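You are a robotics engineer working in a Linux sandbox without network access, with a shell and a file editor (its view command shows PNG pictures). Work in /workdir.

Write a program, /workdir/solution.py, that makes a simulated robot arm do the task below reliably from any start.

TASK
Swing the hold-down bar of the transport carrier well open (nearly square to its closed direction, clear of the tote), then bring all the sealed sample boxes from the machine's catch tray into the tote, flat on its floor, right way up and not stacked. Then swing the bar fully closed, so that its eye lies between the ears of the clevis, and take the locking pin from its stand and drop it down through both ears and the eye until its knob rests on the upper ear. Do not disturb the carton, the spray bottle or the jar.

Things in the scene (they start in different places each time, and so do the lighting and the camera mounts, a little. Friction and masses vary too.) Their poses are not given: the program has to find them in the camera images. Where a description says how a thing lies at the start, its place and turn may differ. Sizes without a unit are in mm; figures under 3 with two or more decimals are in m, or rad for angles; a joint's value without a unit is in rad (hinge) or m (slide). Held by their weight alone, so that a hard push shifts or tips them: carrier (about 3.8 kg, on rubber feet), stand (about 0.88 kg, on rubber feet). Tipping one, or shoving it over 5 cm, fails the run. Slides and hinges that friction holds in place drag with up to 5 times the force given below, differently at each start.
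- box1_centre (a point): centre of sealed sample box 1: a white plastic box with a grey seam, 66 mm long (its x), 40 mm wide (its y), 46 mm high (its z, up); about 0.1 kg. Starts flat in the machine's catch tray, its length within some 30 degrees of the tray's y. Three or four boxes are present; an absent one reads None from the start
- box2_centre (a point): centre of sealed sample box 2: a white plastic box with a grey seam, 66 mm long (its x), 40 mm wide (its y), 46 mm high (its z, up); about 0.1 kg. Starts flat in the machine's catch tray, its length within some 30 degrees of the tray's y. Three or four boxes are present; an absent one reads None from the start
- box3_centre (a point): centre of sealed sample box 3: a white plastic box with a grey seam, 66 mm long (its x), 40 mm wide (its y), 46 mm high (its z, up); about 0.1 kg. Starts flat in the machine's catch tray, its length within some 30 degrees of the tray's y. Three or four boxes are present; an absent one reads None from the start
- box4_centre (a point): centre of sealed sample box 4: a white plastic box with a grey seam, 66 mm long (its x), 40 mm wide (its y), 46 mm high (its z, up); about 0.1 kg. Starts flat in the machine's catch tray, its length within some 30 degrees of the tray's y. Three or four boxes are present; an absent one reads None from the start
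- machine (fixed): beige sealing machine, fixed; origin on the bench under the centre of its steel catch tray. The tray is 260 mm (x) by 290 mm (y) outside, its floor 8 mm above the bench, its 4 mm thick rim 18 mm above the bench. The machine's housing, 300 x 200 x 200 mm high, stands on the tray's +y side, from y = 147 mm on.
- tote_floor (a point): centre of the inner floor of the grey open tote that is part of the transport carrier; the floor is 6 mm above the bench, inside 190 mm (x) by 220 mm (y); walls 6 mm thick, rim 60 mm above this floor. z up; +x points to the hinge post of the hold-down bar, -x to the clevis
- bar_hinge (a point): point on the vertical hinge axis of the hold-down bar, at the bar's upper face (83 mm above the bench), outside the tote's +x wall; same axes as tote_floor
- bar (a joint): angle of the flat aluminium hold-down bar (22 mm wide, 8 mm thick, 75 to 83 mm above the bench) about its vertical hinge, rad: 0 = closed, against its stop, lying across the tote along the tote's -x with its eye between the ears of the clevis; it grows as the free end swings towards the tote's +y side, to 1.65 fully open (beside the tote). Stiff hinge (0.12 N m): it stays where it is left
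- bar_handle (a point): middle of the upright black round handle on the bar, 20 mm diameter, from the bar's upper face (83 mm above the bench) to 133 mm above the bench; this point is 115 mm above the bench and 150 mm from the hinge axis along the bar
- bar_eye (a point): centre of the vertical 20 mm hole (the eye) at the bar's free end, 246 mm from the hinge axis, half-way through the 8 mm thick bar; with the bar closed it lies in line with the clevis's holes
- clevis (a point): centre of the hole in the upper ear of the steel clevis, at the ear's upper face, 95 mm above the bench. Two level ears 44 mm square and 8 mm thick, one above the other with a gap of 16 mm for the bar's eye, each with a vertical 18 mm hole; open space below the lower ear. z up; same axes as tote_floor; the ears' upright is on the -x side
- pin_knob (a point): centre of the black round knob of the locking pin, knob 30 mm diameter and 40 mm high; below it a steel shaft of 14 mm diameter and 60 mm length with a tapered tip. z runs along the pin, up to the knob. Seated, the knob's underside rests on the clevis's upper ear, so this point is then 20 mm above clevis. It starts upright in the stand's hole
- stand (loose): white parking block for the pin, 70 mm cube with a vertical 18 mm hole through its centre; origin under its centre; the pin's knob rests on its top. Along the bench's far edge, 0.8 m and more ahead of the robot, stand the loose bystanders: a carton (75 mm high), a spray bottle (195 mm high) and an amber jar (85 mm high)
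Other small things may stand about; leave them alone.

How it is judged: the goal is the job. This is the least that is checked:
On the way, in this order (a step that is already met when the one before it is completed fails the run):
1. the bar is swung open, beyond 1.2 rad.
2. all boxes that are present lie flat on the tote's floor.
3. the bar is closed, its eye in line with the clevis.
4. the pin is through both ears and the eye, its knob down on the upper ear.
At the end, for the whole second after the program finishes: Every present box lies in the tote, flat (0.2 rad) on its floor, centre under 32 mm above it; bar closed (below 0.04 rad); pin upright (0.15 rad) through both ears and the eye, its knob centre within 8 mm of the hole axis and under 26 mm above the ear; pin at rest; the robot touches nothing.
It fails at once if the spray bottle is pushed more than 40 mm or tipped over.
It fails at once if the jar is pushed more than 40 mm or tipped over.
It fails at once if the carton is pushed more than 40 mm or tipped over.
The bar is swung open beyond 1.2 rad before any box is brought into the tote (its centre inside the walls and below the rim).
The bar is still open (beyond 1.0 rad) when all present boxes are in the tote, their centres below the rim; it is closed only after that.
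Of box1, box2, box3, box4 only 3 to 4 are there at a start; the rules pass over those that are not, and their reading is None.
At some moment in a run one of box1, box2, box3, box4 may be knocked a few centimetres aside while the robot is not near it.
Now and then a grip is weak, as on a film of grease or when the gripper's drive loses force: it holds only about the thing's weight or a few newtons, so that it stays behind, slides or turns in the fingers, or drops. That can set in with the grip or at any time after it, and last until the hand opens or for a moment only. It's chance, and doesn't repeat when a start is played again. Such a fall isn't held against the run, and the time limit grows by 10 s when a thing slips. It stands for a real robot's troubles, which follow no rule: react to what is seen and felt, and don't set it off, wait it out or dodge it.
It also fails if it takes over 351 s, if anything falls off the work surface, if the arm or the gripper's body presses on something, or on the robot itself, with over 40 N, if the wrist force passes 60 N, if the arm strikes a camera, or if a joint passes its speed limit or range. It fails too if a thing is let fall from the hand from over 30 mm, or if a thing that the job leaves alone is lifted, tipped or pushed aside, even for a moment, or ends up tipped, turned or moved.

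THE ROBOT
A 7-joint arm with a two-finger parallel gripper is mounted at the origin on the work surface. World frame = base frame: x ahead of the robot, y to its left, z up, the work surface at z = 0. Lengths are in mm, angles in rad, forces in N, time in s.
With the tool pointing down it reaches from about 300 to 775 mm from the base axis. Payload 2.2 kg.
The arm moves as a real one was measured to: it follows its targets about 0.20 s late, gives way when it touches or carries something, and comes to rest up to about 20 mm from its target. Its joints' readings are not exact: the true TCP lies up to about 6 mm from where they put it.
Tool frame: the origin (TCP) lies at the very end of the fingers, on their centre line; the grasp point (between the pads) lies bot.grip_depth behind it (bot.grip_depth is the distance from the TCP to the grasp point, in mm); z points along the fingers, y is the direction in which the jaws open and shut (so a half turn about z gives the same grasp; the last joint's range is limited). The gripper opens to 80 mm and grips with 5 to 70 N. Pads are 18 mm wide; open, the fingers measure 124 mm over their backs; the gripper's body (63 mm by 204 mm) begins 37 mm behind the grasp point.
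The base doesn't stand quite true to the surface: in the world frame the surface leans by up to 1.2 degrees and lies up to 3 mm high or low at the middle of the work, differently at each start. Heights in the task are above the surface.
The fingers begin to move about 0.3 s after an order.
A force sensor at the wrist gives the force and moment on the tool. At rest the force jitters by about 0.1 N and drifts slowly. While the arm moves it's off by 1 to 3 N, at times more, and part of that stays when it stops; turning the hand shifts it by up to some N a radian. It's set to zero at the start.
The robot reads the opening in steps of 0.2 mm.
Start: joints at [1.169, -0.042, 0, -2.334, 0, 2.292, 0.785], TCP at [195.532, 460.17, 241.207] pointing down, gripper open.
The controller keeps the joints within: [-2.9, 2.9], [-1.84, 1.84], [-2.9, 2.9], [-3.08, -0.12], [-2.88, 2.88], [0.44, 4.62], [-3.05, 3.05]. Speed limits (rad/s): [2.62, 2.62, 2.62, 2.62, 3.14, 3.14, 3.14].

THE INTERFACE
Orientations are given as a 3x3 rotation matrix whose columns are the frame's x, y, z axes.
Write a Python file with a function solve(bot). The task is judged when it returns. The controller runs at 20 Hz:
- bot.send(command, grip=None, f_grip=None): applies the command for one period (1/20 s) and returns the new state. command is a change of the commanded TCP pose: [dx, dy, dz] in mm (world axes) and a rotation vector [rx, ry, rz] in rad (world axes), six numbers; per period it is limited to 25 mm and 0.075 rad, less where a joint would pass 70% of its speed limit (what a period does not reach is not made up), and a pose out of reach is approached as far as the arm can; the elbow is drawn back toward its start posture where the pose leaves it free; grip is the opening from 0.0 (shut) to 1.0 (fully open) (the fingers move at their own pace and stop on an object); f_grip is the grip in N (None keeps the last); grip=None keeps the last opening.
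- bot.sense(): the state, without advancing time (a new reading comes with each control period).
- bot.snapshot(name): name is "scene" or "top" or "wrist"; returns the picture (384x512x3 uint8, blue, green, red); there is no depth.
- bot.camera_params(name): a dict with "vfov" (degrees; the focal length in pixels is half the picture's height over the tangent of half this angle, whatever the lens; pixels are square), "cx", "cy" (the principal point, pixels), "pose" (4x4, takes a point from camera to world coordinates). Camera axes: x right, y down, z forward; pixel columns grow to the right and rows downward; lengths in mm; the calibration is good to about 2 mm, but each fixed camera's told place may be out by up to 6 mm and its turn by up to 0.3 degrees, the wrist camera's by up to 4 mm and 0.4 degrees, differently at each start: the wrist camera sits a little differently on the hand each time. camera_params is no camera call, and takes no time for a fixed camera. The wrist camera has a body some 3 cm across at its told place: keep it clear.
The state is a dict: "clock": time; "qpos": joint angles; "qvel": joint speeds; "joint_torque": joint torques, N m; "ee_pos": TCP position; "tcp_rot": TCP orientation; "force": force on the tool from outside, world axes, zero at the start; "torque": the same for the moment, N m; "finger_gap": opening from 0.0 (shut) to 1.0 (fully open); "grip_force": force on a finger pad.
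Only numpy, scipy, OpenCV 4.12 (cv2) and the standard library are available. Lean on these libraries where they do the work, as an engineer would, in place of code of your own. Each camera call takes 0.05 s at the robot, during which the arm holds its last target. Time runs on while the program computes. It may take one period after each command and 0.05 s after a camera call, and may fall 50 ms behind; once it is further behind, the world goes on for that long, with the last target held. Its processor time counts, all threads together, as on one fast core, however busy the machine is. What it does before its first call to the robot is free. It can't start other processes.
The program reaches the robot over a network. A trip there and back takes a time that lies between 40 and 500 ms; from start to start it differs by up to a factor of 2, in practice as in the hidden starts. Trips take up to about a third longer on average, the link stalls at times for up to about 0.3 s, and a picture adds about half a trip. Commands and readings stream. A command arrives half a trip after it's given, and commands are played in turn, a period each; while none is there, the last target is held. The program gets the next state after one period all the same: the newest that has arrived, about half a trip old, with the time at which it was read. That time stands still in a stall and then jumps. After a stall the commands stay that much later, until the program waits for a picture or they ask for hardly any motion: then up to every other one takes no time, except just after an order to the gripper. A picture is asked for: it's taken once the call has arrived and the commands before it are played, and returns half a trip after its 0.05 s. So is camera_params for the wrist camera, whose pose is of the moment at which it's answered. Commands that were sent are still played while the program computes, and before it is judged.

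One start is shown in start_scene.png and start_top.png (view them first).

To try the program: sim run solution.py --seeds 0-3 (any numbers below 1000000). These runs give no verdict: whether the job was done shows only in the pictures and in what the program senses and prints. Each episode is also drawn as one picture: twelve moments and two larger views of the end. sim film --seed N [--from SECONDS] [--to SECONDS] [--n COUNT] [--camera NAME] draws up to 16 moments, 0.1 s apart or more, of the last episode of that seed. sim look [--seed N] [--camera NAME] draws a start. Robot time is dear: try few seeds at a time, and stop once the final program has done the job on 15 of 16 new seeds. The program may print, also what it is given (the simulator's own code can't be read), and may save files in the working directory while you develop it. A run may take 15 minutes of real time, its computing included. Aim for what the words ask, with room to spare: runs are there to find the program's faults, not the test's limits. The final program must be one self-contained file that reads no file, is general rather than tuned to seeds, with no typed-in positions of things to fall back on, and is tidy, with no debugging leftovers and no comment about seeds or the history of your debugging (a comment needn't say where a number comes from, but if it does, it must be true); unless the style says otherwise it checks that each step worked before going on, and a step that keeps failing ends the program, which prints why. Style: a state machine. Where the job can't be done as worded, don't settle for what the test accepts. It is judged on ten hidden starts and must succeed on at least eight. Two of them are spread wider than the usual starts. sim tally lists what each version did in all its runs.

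```bash
cd /workdir; ls -la; sim --help; sim run --help; sim look --help; sim film --help; nproc; python3 -V
```

View /workdir/start_scene.png

View /workdir/start_top.png

```text
total 544
drwxr-xr-x  3 agent agent   4096 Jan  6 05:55 .
drwxr-xr-x 23 root  root    4096 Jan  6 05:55 ..
drwxr-xr-x  2 agent agent   4096 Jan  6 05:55 pics
-rw-r--r--  1 agent agent 293751 Jan  1  1970 start_scene.png
-rw-r--r--  1 agent agent 246692 Jan  1  1970 start_top.png
usage: sim [-h] {run,look,film,tally} ...

positional arguments:
  {run,look,film,tally}

options:
  -h, --help            show this help message and exit
usage: sim run [-h] [--seeds SEEDS] [--film] program

positional arguments:
  program

options:
  -h, --help     show this help message and exit
  --seeds SEEDS
  --film
usage: sim look [-h] [--seed SEED] [--camera CAMERA]

options:
  -h, --help       show this help message and exit
  --seed SEED
  --camera CAMERA
usage: sim film [-h] [--seed SEED] [--from START] [--to STOP] [--n N]
                [--camera CAMERA]

options:
  -h, --help       show this help message and exit
  --seed SEED
  --from START
  --to STOP
  --n N
  --camera CAMERA
4
Python 3.13.15
```

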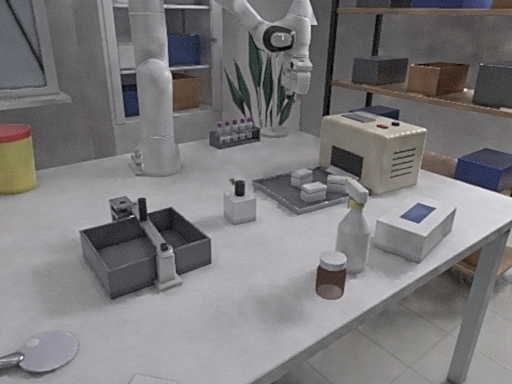

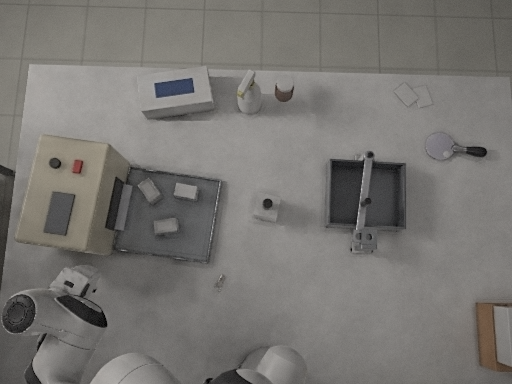

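```bash
cd /workdir; for s in 0 1 2 3 4 5; do sim look --seed $s --camera top; done; sim look --seed 0 --camera wrist; sim look --seed 0; ls pics; python3 -c "import cv2,scipy,numpy;print(cv2.__version__,scipy.__version__,numpy.__version__)"; pip list 2>/dev/null; sim tally
```

```text
picture: /workdir/pics/look_1.png
picture: /workdir/pics/look_2.png
picture: /workdir/pics/look_3.png
picture: /workdir/pics/look_4.png
picture: /workdir/pics/look_5.png
picture: /workdir/pics/look_6.png
picture: /workdir/pics/look_7.png
picture: /workdir/pics/look_8.png
look_1.png
look_2.png
look_3.png
look_4.png
look_5.png
look_6.png
look_7.png
look_8.png
4.12.0 1.16.1 2.3.5
no runs yet
```

```bash
cd /workdir; python3 -c "
import cv2,numpy as np
I=[cv2.imread(f'pics/look_{i}.png') for i in range(1,9)]
print([i.shape for i in I])
I=[cv2.resize(i,(640,480)) for i in I]
cv2.imwrite('m.png',np.vstack([np.hstack(I[0:3]),np.hstack(I[3:6]),np.hstack(I[6:8]+[I[0]*0])]))"
```

View /workdir/m.png

```text
[(384, 512, 3), (384, 512, 3), (384, 512, 3), (384, 512, 3), (384, 512, 3), (384, 512, 3), (384, 512, 3), (384, 512, 3)]
```

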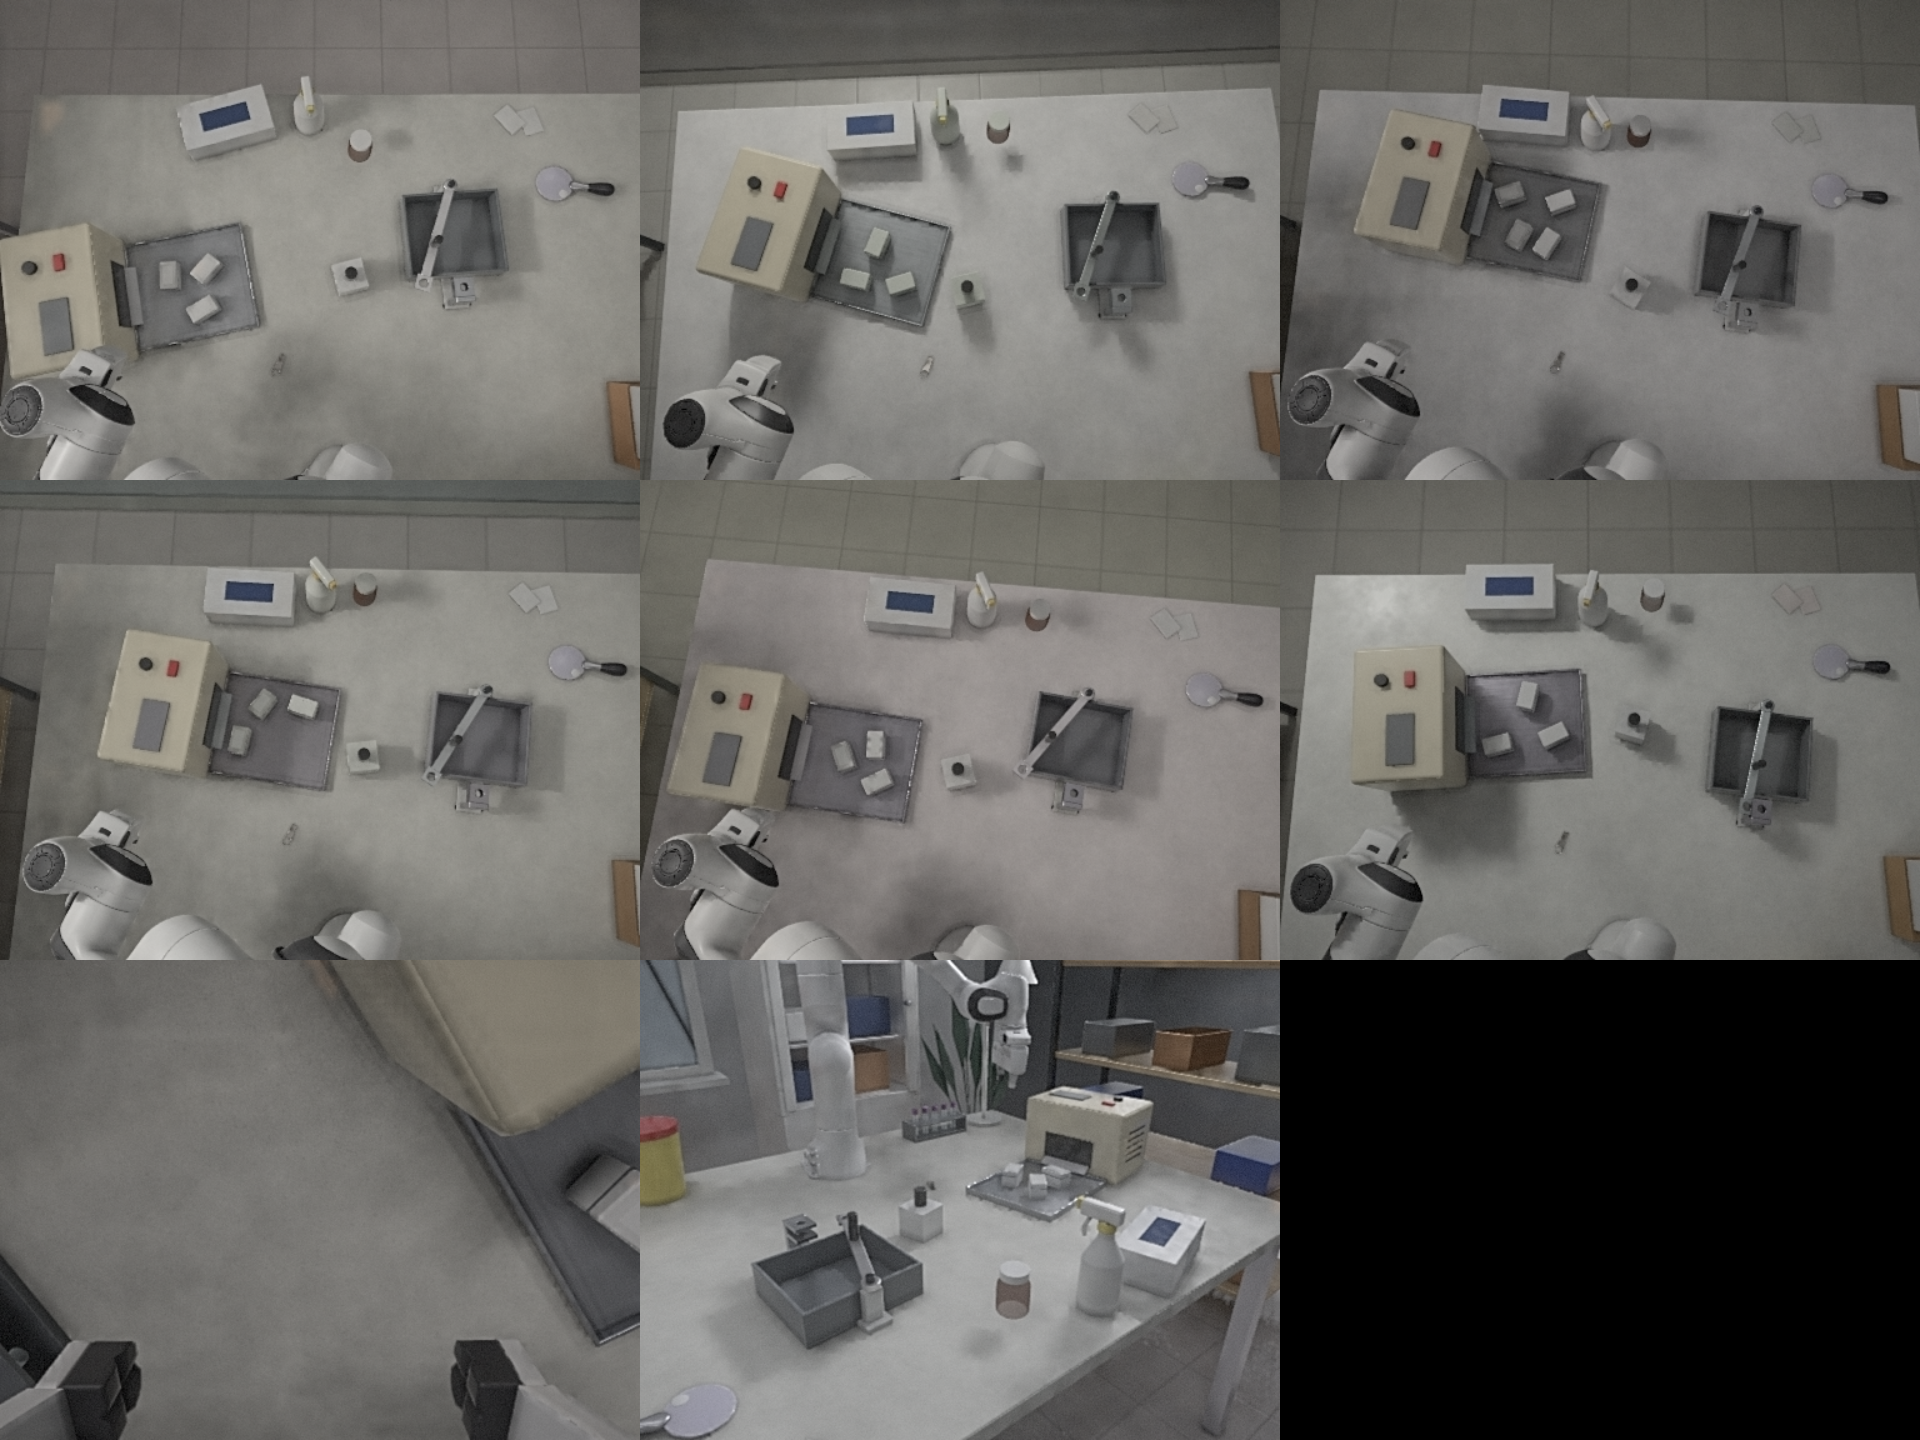

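```bash
cd /workdir; mkdir -p data; cat > probe.py <<'E'
import numpy as np, pickle, time, os
from scipy.spatial.transform import Rotation as Ro
def down(y):
    c,s=np.cos(y),np.sin(y); return np.array([[c,s,0],[s,-c,0],[0,0,-1.]])
def solve(bot):
    log=[];pics=[]
    s=bot.sense(); print(s, bot.grip_depth)
    P=np.array(s['ee_pos'],float);R=np.array(s['tcp_rot'])
    def snap(n):
        t=bot.sense()['clock']; im=bot.snapshot(n); t1=bot.sense()['clock'];cp=bot.camera_params(n); st=bot.sense()
        print(n,t,t1,st['clock']); pics.append((n,im,cp,st))
    def send(c,g=None):
        s=bot.send(c,grip=g); log.append((P.copy(),R.copy(),s)); return s
    def go(p,yaw,v=200,wait=25):
        nonlocal P,R
        d=np.array(p)-P; r=Ro.from_matrix(down(yaw)@R.T).as_rotvec()
        n=int(max(np.linalg.norm(d)/v,np.linalg.norm(r)/0.8,0.3)*20*1.5)
        u=np.linspace(0,1,n+1);u=u*u*(3-2*u)
        for k in np.diff(u):
            P=P+d*k;R=Ro.from_rotvec(r*k).as_matrix()@R
            send(np.r_[d*k,r*k])
        for i in range(wait): s=send(np.zeros(6))
        print('err',np.round(s['ee_pos']-P,1),np.round(Ro.from_matrix(s['tcp_rot']@R.T).as_rotvec(),3),np.round(s['force'],1))
    for n in('top','scene','wrist'): snap(n); print(pics[-1][2])
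    go([230,420,300],1.0)
    go([430,250,280],0);snap('wrist')
    go([430,200,200],0);snap('wrist')
    go([430,0,200],0);snap('wrist')
    go([480,-230,260],0);snap('wrist')
    go([400,-230,180],0);snap('wrist');snap('scene')
    for d in (2,4,6,8,6,4,2,0): go([400+d,-230+d,180+d],0,wait=12)
    go([480,-230,200],1.57);snap('wrist')
    go([480,-230,200],-1.0);snap('wrist')
    for i in range(30): send(np.zeros(6),0.35)
    snap('wrist')
    pickle.dump((log,pics),open('data/probe%d.pkl'%len(os.listdir('data')),'wb'))
E
sim run probe.py --seeds 0
```

```text
seed 0: ran (41.57 s)
  peaks (forces smoothed over 0.04 s; joint_speed as a share of its limit): {'wrist_N': 1.28, 'joint_speed': 0.26}
  printed:
    {'clock': 0.0, 'qpos': array([ 1.16889708e+00, -3.72959970e-02,  1.05866732e-04, -2.33790265e+00,
           -1.45817936e-07,  2.29193788e+00,  7.85405763e-01]), 'qvel': array([-0.00253359, -0.00104553, -0.00197986, -0.00013522,  0.00107444,
            0.00366412,  0.00051924]), 'joint_torque': array([ -0.14059135, -28.07748462,  -0.15404803,  21.55469883,
             0.46344199,   2.56217072,   0.06527524]), 'ee_pos': array([194.73619213, 458.30007303, 237.36551055]), 'tcp_rot': array([[ 3.91062905e-01,  9.20357723e-01, -3.38631752e-03],
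           [ 9.20323127e-01, -3.91077566e-01, -7.97988858e-03],
           [-8.66866489e-03,  4.13207558e-06, -9.99962426e-01]]), 'force': array([0., 0., 0.]), 'torque': array([-0.00414314, -0.00267994, -0.00623195]), 'grip_force': 0.0, 'finger_gap': 1.000807453416149} 8.8
    top 0.0 0.2083 0.2083
    {'vfov': 47.695187397988136, 'cx': 263.7011459758961, 'cy': 197.3497638840487, 'pose': array([[-7.28945590e-03, -9.80868345e-01,  1.94535740e-01,
             2.79353291e+02],
           [-9.99926082e-01,  9.04299183e-03,  8.12738751e-03,
             1.32165382e+01],
           [-9.73108224e-03, -1.94462116e-01, -9.80861760e-01,
             1.32635983e+03],
           [ 0.00000000e+00,  0.00000000e+00,  0.00000000e+00,
             1.00000000e+00]])}
    scene 0.2083 0.5167 0.5167
    {'vfov': 49.825494360043, 'cx': 254.9813502805506, 'cy': 193.25839530385352, 'pose': array([[ 6.13072485e-01,  3.33191324e-01, -7.16327906e-01,
             1.31838357e+03],
           [ 7.89940466e-01, -2.45139624e-01,  5.62050376e-01,
            -5.94078874e+02],
           [ 1.16699555e-02, -9.10434021e-01, -4.13489668e-01,
             5.57539268e+02],
           [ 0.00000000e+00,  0.00000000e+00,  0.00000000e+00,
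             1.00000000e+00]])}
    wrist 0.5167 0.825 0.9833
    {'vfov': 56.69905438788248, 'cx': 253.1940907883321, 'cy': 186.22640424916594, 'pose': array([[ 9.20189825e-01, -3.63371512e-01, -1.45642821e-01,
             2.32272538e+02],
           [-3.91471559e-01, -8.54932492e-01, -3.40353424e-01,
             5.27559773e+02],
           [-8.40041634e-04,  3.70204780e-01, -9.28949791e-01,
             3.28990610e+02],
           [ 0.00000000e+00,  0.00000000e+00,  0.00000000e+00,
             1.00000000e+00]])}
    err [ 1.6  2.1 -2.2] [0.008 0.003 0.01 ] [ 0.8 -0.  -0.2]
    err [-6.8 -3.1 -1.6] [-0.008  0.012  0.01 ] [ 4.5 -4.4 -0. ]
    wrist 6.0417 6.3333 6.5
    err [-2.3  0.4 -1.3] [-0.018  0.013 -0.014] [ 4.7 -4.1  0.2]
    wrist 8.45 8.7583 8.925
    err [ 0.6  2.3 -3. ] [-0.008  0.023 -0.014] [ 4.5 -4.3  0.1]
    wrist 11.6833 11.975 12.1417
    err [-4.3  3.6 -2.8] [-0.016 -0.003 -0.008] [ 4.3 -4.6 -0. ]
    wrist 15.2 15.5083 15.6667
    err [ 1.3  1.9 -3.9] [ 0.004  0.024 -0.011] [ 4.3 -4.2 -0.3]
    wrist 17.7167 18.0583 18.225
    scene 18.225 18.525 18.525
    err [ 0.9  1.7 -4.4] [ 0.003  0.021 -0.005] [ 4.6 -4.3 -0.2]
    err [ 0.5  1.5 -4.8] [0.001 0.018 0.   ] [ 4.6 -4.3 -0.3]
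    err [ 0.1  1.4 -5.3] [-0.001  0.015  0.005] [ 4.4 -4.3 -0.2]
    err [-0.3  1.2 -5.7] [-0.003  0.012  0.01 ] [ 4.3 -3.9 -0. ]
    err [ 0.5  1.  -3.7] [-0.003  0.012  0.005] [ 4.5 -4.1  0.1]
    err [ 0.7  1.3 -2.3] [-0.002  0.014 -0.   ] [ 4.5 -4.1 -0. ]
    err [ 0.1  2.  -1.6] [-0.001  0.017 -0.006] [ 4.6 -4.2  0.1]
    err [-0.5  2.6 -0.9] [ 0.001  0.02  -0.009] [ 4.4 -4.4 -0. ]
    err [-5.1  2.3 -1.7] [-0.004  0.003 -0.011] [-2.3 -0.1  0.3]
    wrist 31.075 31.55 31.7167
    err [-4.7  3.1 -1.7] [-0.006  0.004  0.013] [ 3.1 -9.6  0.1]
    wrist 37.7583 38.0583 38.2167
    wrist 39.7167 40.0333 40.1833
seed 0 drawn, picture: /workdir/pics/film_1_0.png
1 run
```

```bash
cd /workdir; cat > v.py <<'E'
import pickle,cv2,numpy as np
np.set_printoptions(precision=4,suppress=True,linewidth=150)
log,pics=pickle.load(open('data/probe0.pkl','rb'))
W=[p for p in pics if p[0]=='wrist']
for n,im,cp,st in W:
    T=np.eye(4);T[:3,:3]=st['tcp_rot'];T[:3,3]=st['ee_pos']
    print((np.linalg.inv(T)@cp['pose'])[:3].ravel())
I=[cv2.resize(p[1],None,fx=1.5,fy=1.5,interpolation=cv2.INTER_CUBIC) for p in W[1:]]
cv2.imwrite('m.png',np.vstack([np.hstack(I[0:2]),np.hstack(I[2:4])]))
cv2.imwrite('m2.png',np.vstack([np.hstack(I[4:6]),np.hstack(I[6:8])]))
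try:
  import matplotlib; print('mpl')
except Exception as e: print(e)
for P,R,s in log[100:330:3]: print(round(s['clock'],2),P,s['ee_pos']-P,s['force'])
E
python3 v.py
```

View /workdir/m.png

View /workdir/m2.png

```text
[ -0.0004  -0.9321  -0.3621  77.6255   1.      -0.0001  -0.0009   7.4565   0.0008  -0.3621   0.9321 -92.301 ]
[ -0.0004  -0.9321  -0.3621  77.6231   1.      -0.0001  -0.0009   7.4565   0.0008  -0.3621   0.9321 -92.3013]
[ -0.0004  -0.9321  -0.3621  77.6247   1.      -0.0001  -0.0009   7.4622   0.0008  -0.3621   0.9321 -92.2993]
[ -0.0004  -0.9321  -0.3621  77.6285   1.      -0.0001  -0.0009   7.4598   0.0008  -0.3621   0.9321 -92.3059]
[ -0.0004  -0.9321  -0.3621  77.6241   1.      -0.0001  -0.0009   7.4605   0.0008  -0.3621   0.9321 -92.3008]
[ -0.0004  -0.9321  -0.3621  77.6285   1.      -0.0001  -0.0009   7.4563   0.0008  -0.3621   0.9321 -92.3029]
[ -0.0004  -0.9321  -0.3621  77.628    1.      -0.0001  -0.0009   7.459    0.0008  -0.3621   0.9321 -92.3021]
[ -0.0004  -0.9321  -0.3621  77.6237   1.      -0.0001  -0.0009   7.4595   0.0008  -0.3621   0.9321 -92.2975]
[ -0.0004  -0.9321  -0.3621  77.6257   1.      -0.0001  -0.0009   7.4614   0.0008  -0.3621   0.9321 -92.3011]
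No module named 'matplotlib'
6.04 [430. 250. 280.] [-6.7969 -3.0855 -1.5971] [ 4.4889 -4.3806 -0.0283]
6.65 [430.     244.0962 270.5539] [-6.6671  2.6004  7.8434] [ 4.356  -4.3074 -0.302 ]
6.81 [430.     230.3207 248.5131] [-6.6413 16.3179 29.8009] [ 4.4626 -4.3947 -0.0692]
6.95 [430.     214.5773 223.3236] [-4.8029 30.3552 52.1973] [ 4.1902 -3.7161  1.2776]
7.1 [430.     202.7697 204.4315] [-2.6421 33.896  55.7092] [ 4.7477 -3.5091  1.2569]
7.25 [430. 200. 200.] [-2.259  22.4875 34.7606] [ 4.1571 -4.1198 -1.0289]
7.4 [430. 200. 200.] [-2.5393  8.5757 11.6805] [ 4.3784 -4.627  -0.0194]
7.55 [430. 200. 200.] [-2.9645  1.1246 -0.3115] [ 4.7466 -4.5977 -0.8031]
7.7 [430. 200. 200.] [-2.6371  0.3756 -1.4463] [ 4.4998 -4.1946 -0.1574]
7.86 [430. 200. 200.] [-2.4137  0.4693 -1.3567] [ 4.611  -4.2981 -0.0986]
8.0 [430. 200. 200.] [-2.3906  0.5071 -1.3314] [ 4.6536 -4.0942 -0.0831]
8.15 [430. 200. 200.] [-2.3727  0.4825 -1.3201] [ 4.6768 -4.0306 -0.0354]
8.3 [430. 200. 200.] [-2.3414  0.4266 -1.3086] [ 4.8274 -4.2127 -0.2467]
8.45 [430. 200. 200.] [-2.3249  0.3945 -1.3016] [ 4.7081 -4.0788  0.1625]
9.08 [430.  194.4 200. ] [-2.2753  5.9024 -1.2811] [ 4.4478 -4.2074 -0.0451]
9.22 [430.  179.2 200. ] [-2.2622 21.0723 -1.2802] [ 4.4749 -4.3619 -0.233 ]
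9.38 [430.  156.8 200. ] [-1.3935 41.1822 -1.4377] [ 4.6154 -3.7082  0.1551]
9.53 [430.  129.6 200. ] [ 0.4224 58.7277 -3.2966] [ 4.5757 -3.804  -0.3729]
9.68 [430. 100. 200.] [ 2.177  70.3607 -5.1647] [ 4.9425 -4.4881  0.4136]
9.82 [430.   70.4 200. ] [ 3.5388 74.4731 -5.5439] [ 5.1291 -4.0033 -0.3821]
9.98 [430.   43.2 200. ] [ 4.1285 70.2229 -4.9569] [ 3.6053 -3.6069 -0.7963]
10.13 [430.   20.8 200. ] [ 3.8463 61.9764 -4.2887] [ 5.09   -4.2577 -1.3555]
10.28 [430.    5.6 200. ] [ 3.0943 50.1925 -3.8087] [ 3.8118 -5.241  -0.0323]
10.43 [430.  -0. 200.] [ 2.1533 30.3166 -3.4286] [ 4.8336 -4.7158 -0.1394]
10.57 [430.  -0. 200.] [ 1.4608 13.8055 -3.2105] [ 4.3267 -5.2394  0.301 ]
10.73 [430.  -0. 200.] [ 0.9962  4.3892 -3.1208] [ 4.5703 -5.0998 -0.208 ]
10.88 [430.  -0. 200.] [ 0.8416  2.4489 -3.2245] [ 4.45   -4.5108  0.0433]
11.03 [430.  -0. 200.] [ 0.7498  2.8704 -3.2454] [ 4.4125 -4.2985  0.0594]
11.18 [430.  -0. 200.] [ 0.7015  3.1804 -3.1869] [ 4.1718 -4.432  -0.3634]
11.32 [430.  -0. 200.] [ 0.6703  2.9391 -3.1206] [ 4.1102 -4.3766 -0.2007]
11.47 [430.  -0. 200.] [ 0.6421  2.6028 -3.0598] [ 4.4228 -4.3969 -0.5581]
11.62 [430.  -0. 200.] [ 0.6125  2.3689 -3.0088] [ 4.2187 -4.3595  0.0305]
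12.24 [430.4458  -2.0508 200.535 ] [ 0.0937  3.8373 -3.4342] [ 4.5688 -4.3145 -0.4651]
12.39 [432.6256 -12.0778 203.1507] [-2.0882 13.8871 -6.0512] [ 4.7359 -4.2798 -0.1836]
12.55 [436.31   -29.0261 207.572 ] [ -5.7669  29.6979 -10.4569] [ 4.571  -3.675   0.0906]
12.7 [441.1518 -51.2984 213.3822] [-10.5068  45.1864 -15.8141] [ 4.4587 -4.2584 -0.2296]
12.84 [446.8038 -77.2977 220.1646] [-14.7345  58.6341 -20.3711] [ 3.803  -3.9102  0.0141]
12.99 [ 452.9188 -105.4265  227.5026] [-16.1961  67.598  -22.568 ] [ 4.4773 -4.716  -0.0393]
13.14 [ 459.1495 -134.0878  234.9794] [-17.8238  71.6519 -22.2038] [ 4.8665 -4.9587  0.0624]
13.29 [ 465.1487 -161.6842  242.1785] [-19.7565  71.7653 -19.5447] [ 4.6135 -4.2889 -0.4606]
13.45 [ 470.5693 -186.6187  248.6831] [-20.2584  66.4907 -16.3904] [ 4.2194 -3.5717  1.2988]
13.6 [ 475.0639 -207.2938  254.0766] [-19.6311  59.0404 -14.1949] [ 4.2609 -4.3131 -0.5601]
13.74 [ 478.2853 -222.1125  257.9424] [-17.8009  49.6286 -11.9543] [ 4.0017 -4.4055  0.5112]
13.89 [ 479.8864 -229.4775  259.8637] [-14.3165  34.8736  -8.477 ] [ 4.3912 -4.7756 -0.0833]
14.04 [ 480. -230.  260.] [-10.0934  18.216   -4.6497] [ 4.4358 -4.1876  0.257 ]
14.19 [ 480. -230.  260.] [-7.1543  6.9183 -2.6053] [ 4.5251 -4.9431  0.265 ]
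14.34 [ 480. -230.  260.] [-5.6305  2.6948 -2.4764] [ 4.3609 -4.7064  0.1057]
14.5 [ 480. -230.  260.] [-4.599   3.1899 -2.8655] [ 4.5334 -4.1307  0.2101]
14.64 [ 480. -230.  260.] [-4.2472  3.792  -2.8988] [ 4.385  -4.6156 -0.1926]
14.79 [ 480. -230.  260.] [-4.2441  3.7385 -2.8455] [ 4.3614 -4.5136  0.0317]
14.94 [ 480. -230.  260.] [-4.306   3.5854 -2.8357] [ 4.3459 -4.7035  0.0079]
15.09 [ 480. -230.  260.] [-4.3159  3.5665 -2.8422] [ 4.3679 -4.3961  0.1042]
15.72 [ 479.1016 -230.      259.1016] [-3.4447  3.509  -1.9574] [ 4.6414 -4.4778 -0.0425]
15.88 [ 467.5 -230.   247.5] [8.1777 3.5436 9.6502] [ 4.488  -4.5627  0.1651]
16.02 [ 447.4609 -230.      227.4609] [28.1066  3.3944 29.4683] [ 4.7555 -4.59    0.3377]
16.17 [ 425.3125 -230.      205.3125] [45.4401  2.6204 46.6523] [ 5.1115 -4.5743  0.9056]
16.32 [ 407.3828 -230.      187.3828] [49.3593  0.735  47.1381] [ 5.2558 -4.3111  0.5119]
16.4 [ 400. -230.  180.] [46.1842 -0.4008 40.8802] [ 3.7712 -5.2085  0.4557]
16.62 [ 400. -230.  180.] [17.8418 -1.256   7.71  ] [ 3.9745 -4.8604 -1.063 ]
16.77 [ 400. -230.  180.] [ 5.0953 -0.4387 -4.3915] [ 3.6267 -4.5582 -0.7991]
16.92 [ 400. -230.  180.] [ 1.1715  0.7    -6.3863] [ 4.4299 -4.5529 -0.288 ]
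17.07 [ 400. -230.  180.] [ 1.3263  1.6131 -4.6949] [ 4.6298 -4.7169  0.0115]
17.22 [ 400. -230.  180.] [ 1.537   1.918  -3.7808] [ 4.5801 -4.4079 -0.0587]
17.37 [ 400. -230.  180.] [ 1.3823  1.9106 -3.7875] [ 4.4286 -4.4679 -0.1211]
17.52 [ 400. -230.  180.] [ 1.2679  1.8866 -3.8535] [ 4.393  -4.4856 -0.0377]
17.68 [ 400. -230.  180.] [ 1.2557  1.8865 -3.8562] [ 4.4868 -4.6638 -0.2089]
18.62 [ 400.2524 -229.7476  180.2524] [ 0.9781  1.5779 -4.0953] [ 4.4358 -4.6075 -0.4207]
18.77 [ 401.166 -228.834  181.166] [ 0.0643  0.6636 -5.0077] [ 4.3186 -4.635  -0.206 ]
18.93 [ 401.9314 -228.0686  181.9314] [-0.617   0.0481 -5.7694] [ 4.4594 -4.6762 -0.0956]
19.07 [ 402. -228.  182.] [-0.2106  0.627  -5.5704] [ 4.4498 -4.9301 -0.2552]
19.23 [ 402. -228.  182.] [ 0.5201  1.4993 -4.9454] [ 4.506  -4.3121  0.2192]
19.38 [ 402. -228.  182.] [ 0.9042  1.8659 -4.488 ] [ 4.2045 -4.3297 -0.3087]
19.53 [ 402. -228.  182.] [ 0.888   1.7745 -4.4051] [ 4.357  -4.3672 -0.256 ]
19.68 [ 402.2524 -227.7476  182.2524] [ 0.5842  1.4353 -4.657 ] [ 4.461  -4.4735 -0.285 ]
19.82 [ 403.166 -226.834  183.166] [-0.335   0.5047 -5.5656] [ 4.3898 -4.2995 -0.1422]
19.98 [ 403.9314 -226.0686  183.9314] [-1.0145 -0.1248 -6.2983] [ 4.281  -4.5056 -0.1915]
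20.12 [ 404. -226.  184.] [-0.6148  0.4143 -6.032 ] [ 4.369  -4.3795 -0.0598]
```

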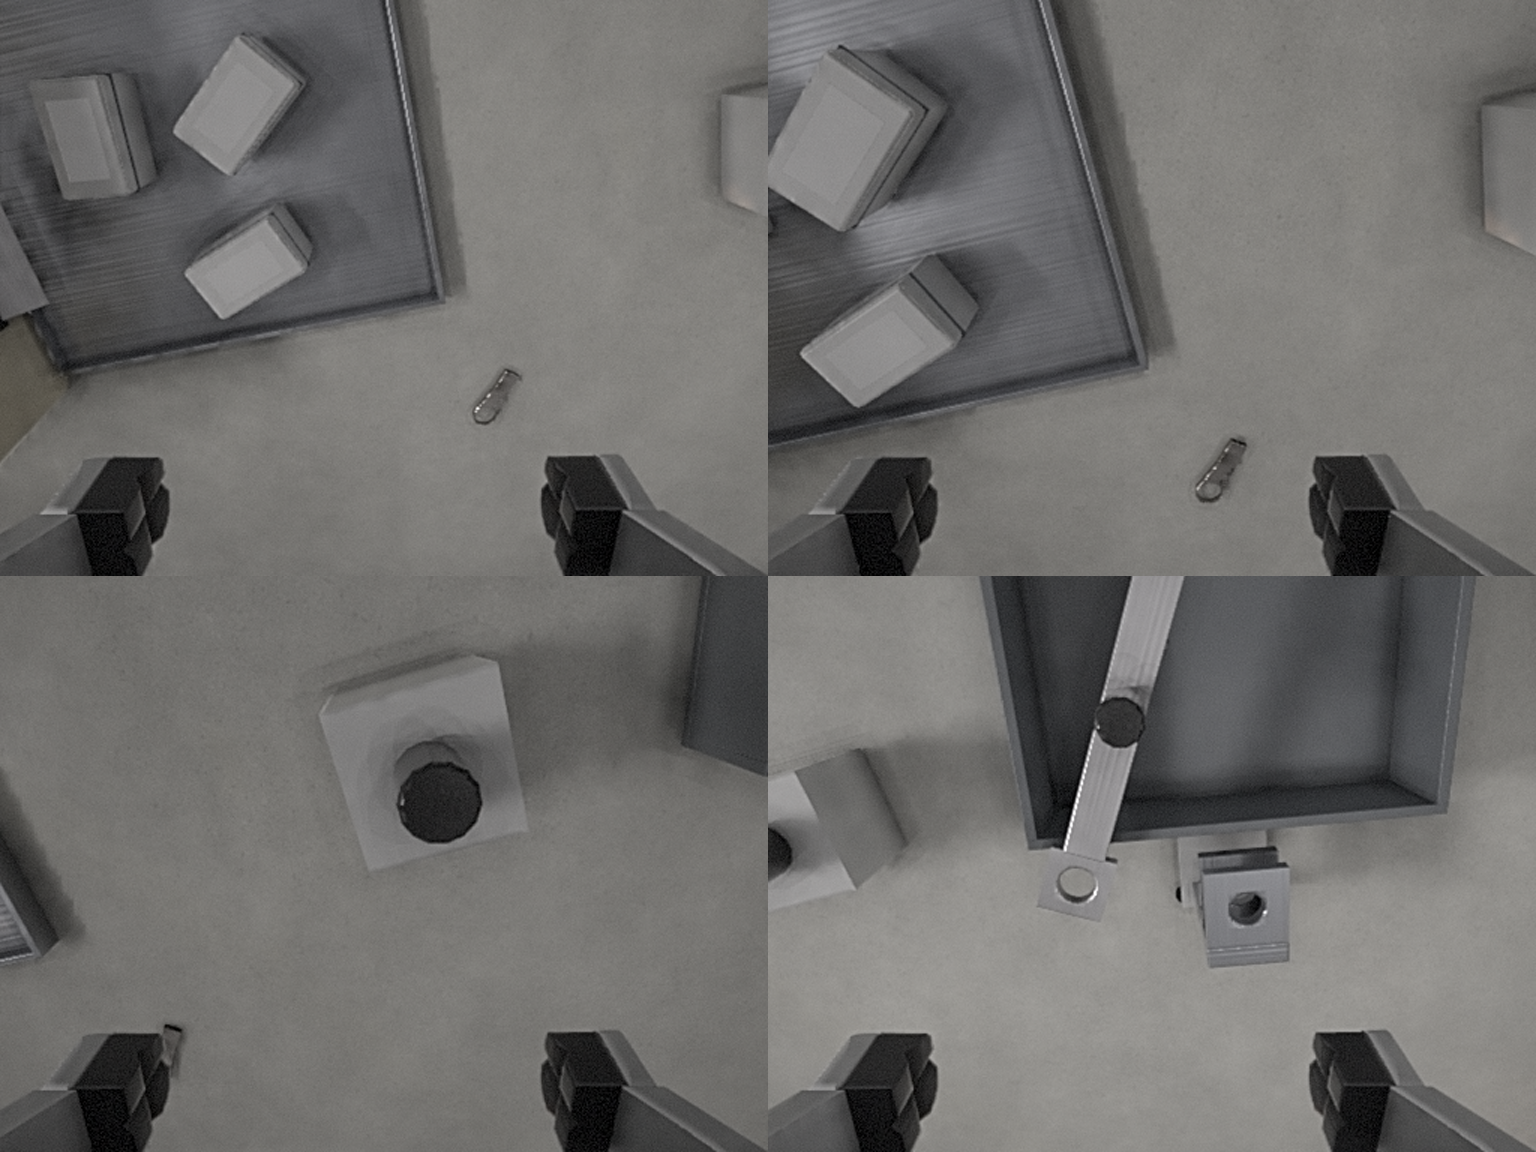

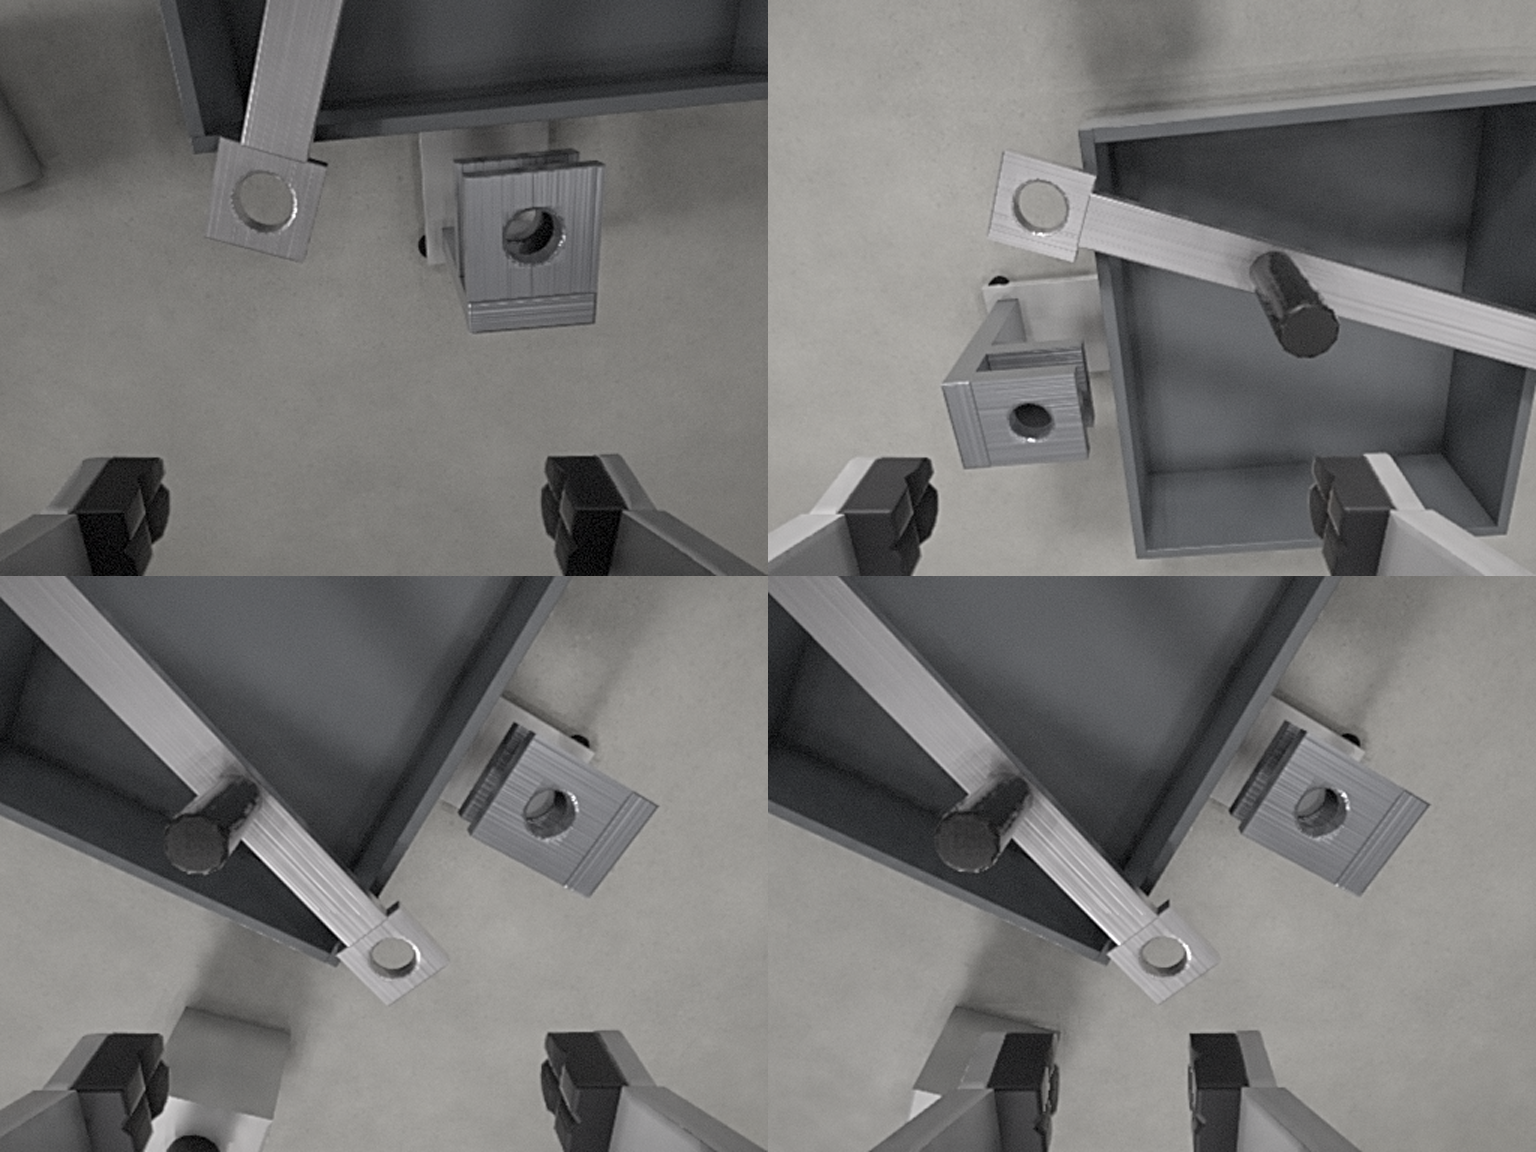

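```bash
cd /workdir; mkdir -p looks; for s in $(seq 6 29); do f=$(sim look --seed $s --camera top | awk '{print $2}'); mv $f looks/top_$s.png; done; python3 -c "
import cv2,numpy as np
I=[cv2.imread(f'looks/top_{i}.png')[40:320] for i in range(6,30)]
cv2.imwrite('m.png',np.vstack([np.hstack(I[i:i+4]) for i in range(0,24,4)]))
import pickle
log,pics=pickle.load(open('data/probe0.pkl','rb'))
W=[p for p in pics if p[0]=='wrist']
z=lambda im,k:cv2.resize(im,None,fx=k,fy=k,interpolation=cv2.INTER_CUBIC)
a=np.hstack([W[6][1][290:384,30:150],W[6][1][290:384,340:460]])
sc=pics[1][1]
cv2.imwrite('m2.png',np.vstack([z(a,6),np.hstack([z(sc[90:210,250:430],4),z(sc[190:310,80:260],4)])]))
"
```

View /workdir/m.png

View /workdir/m2.png

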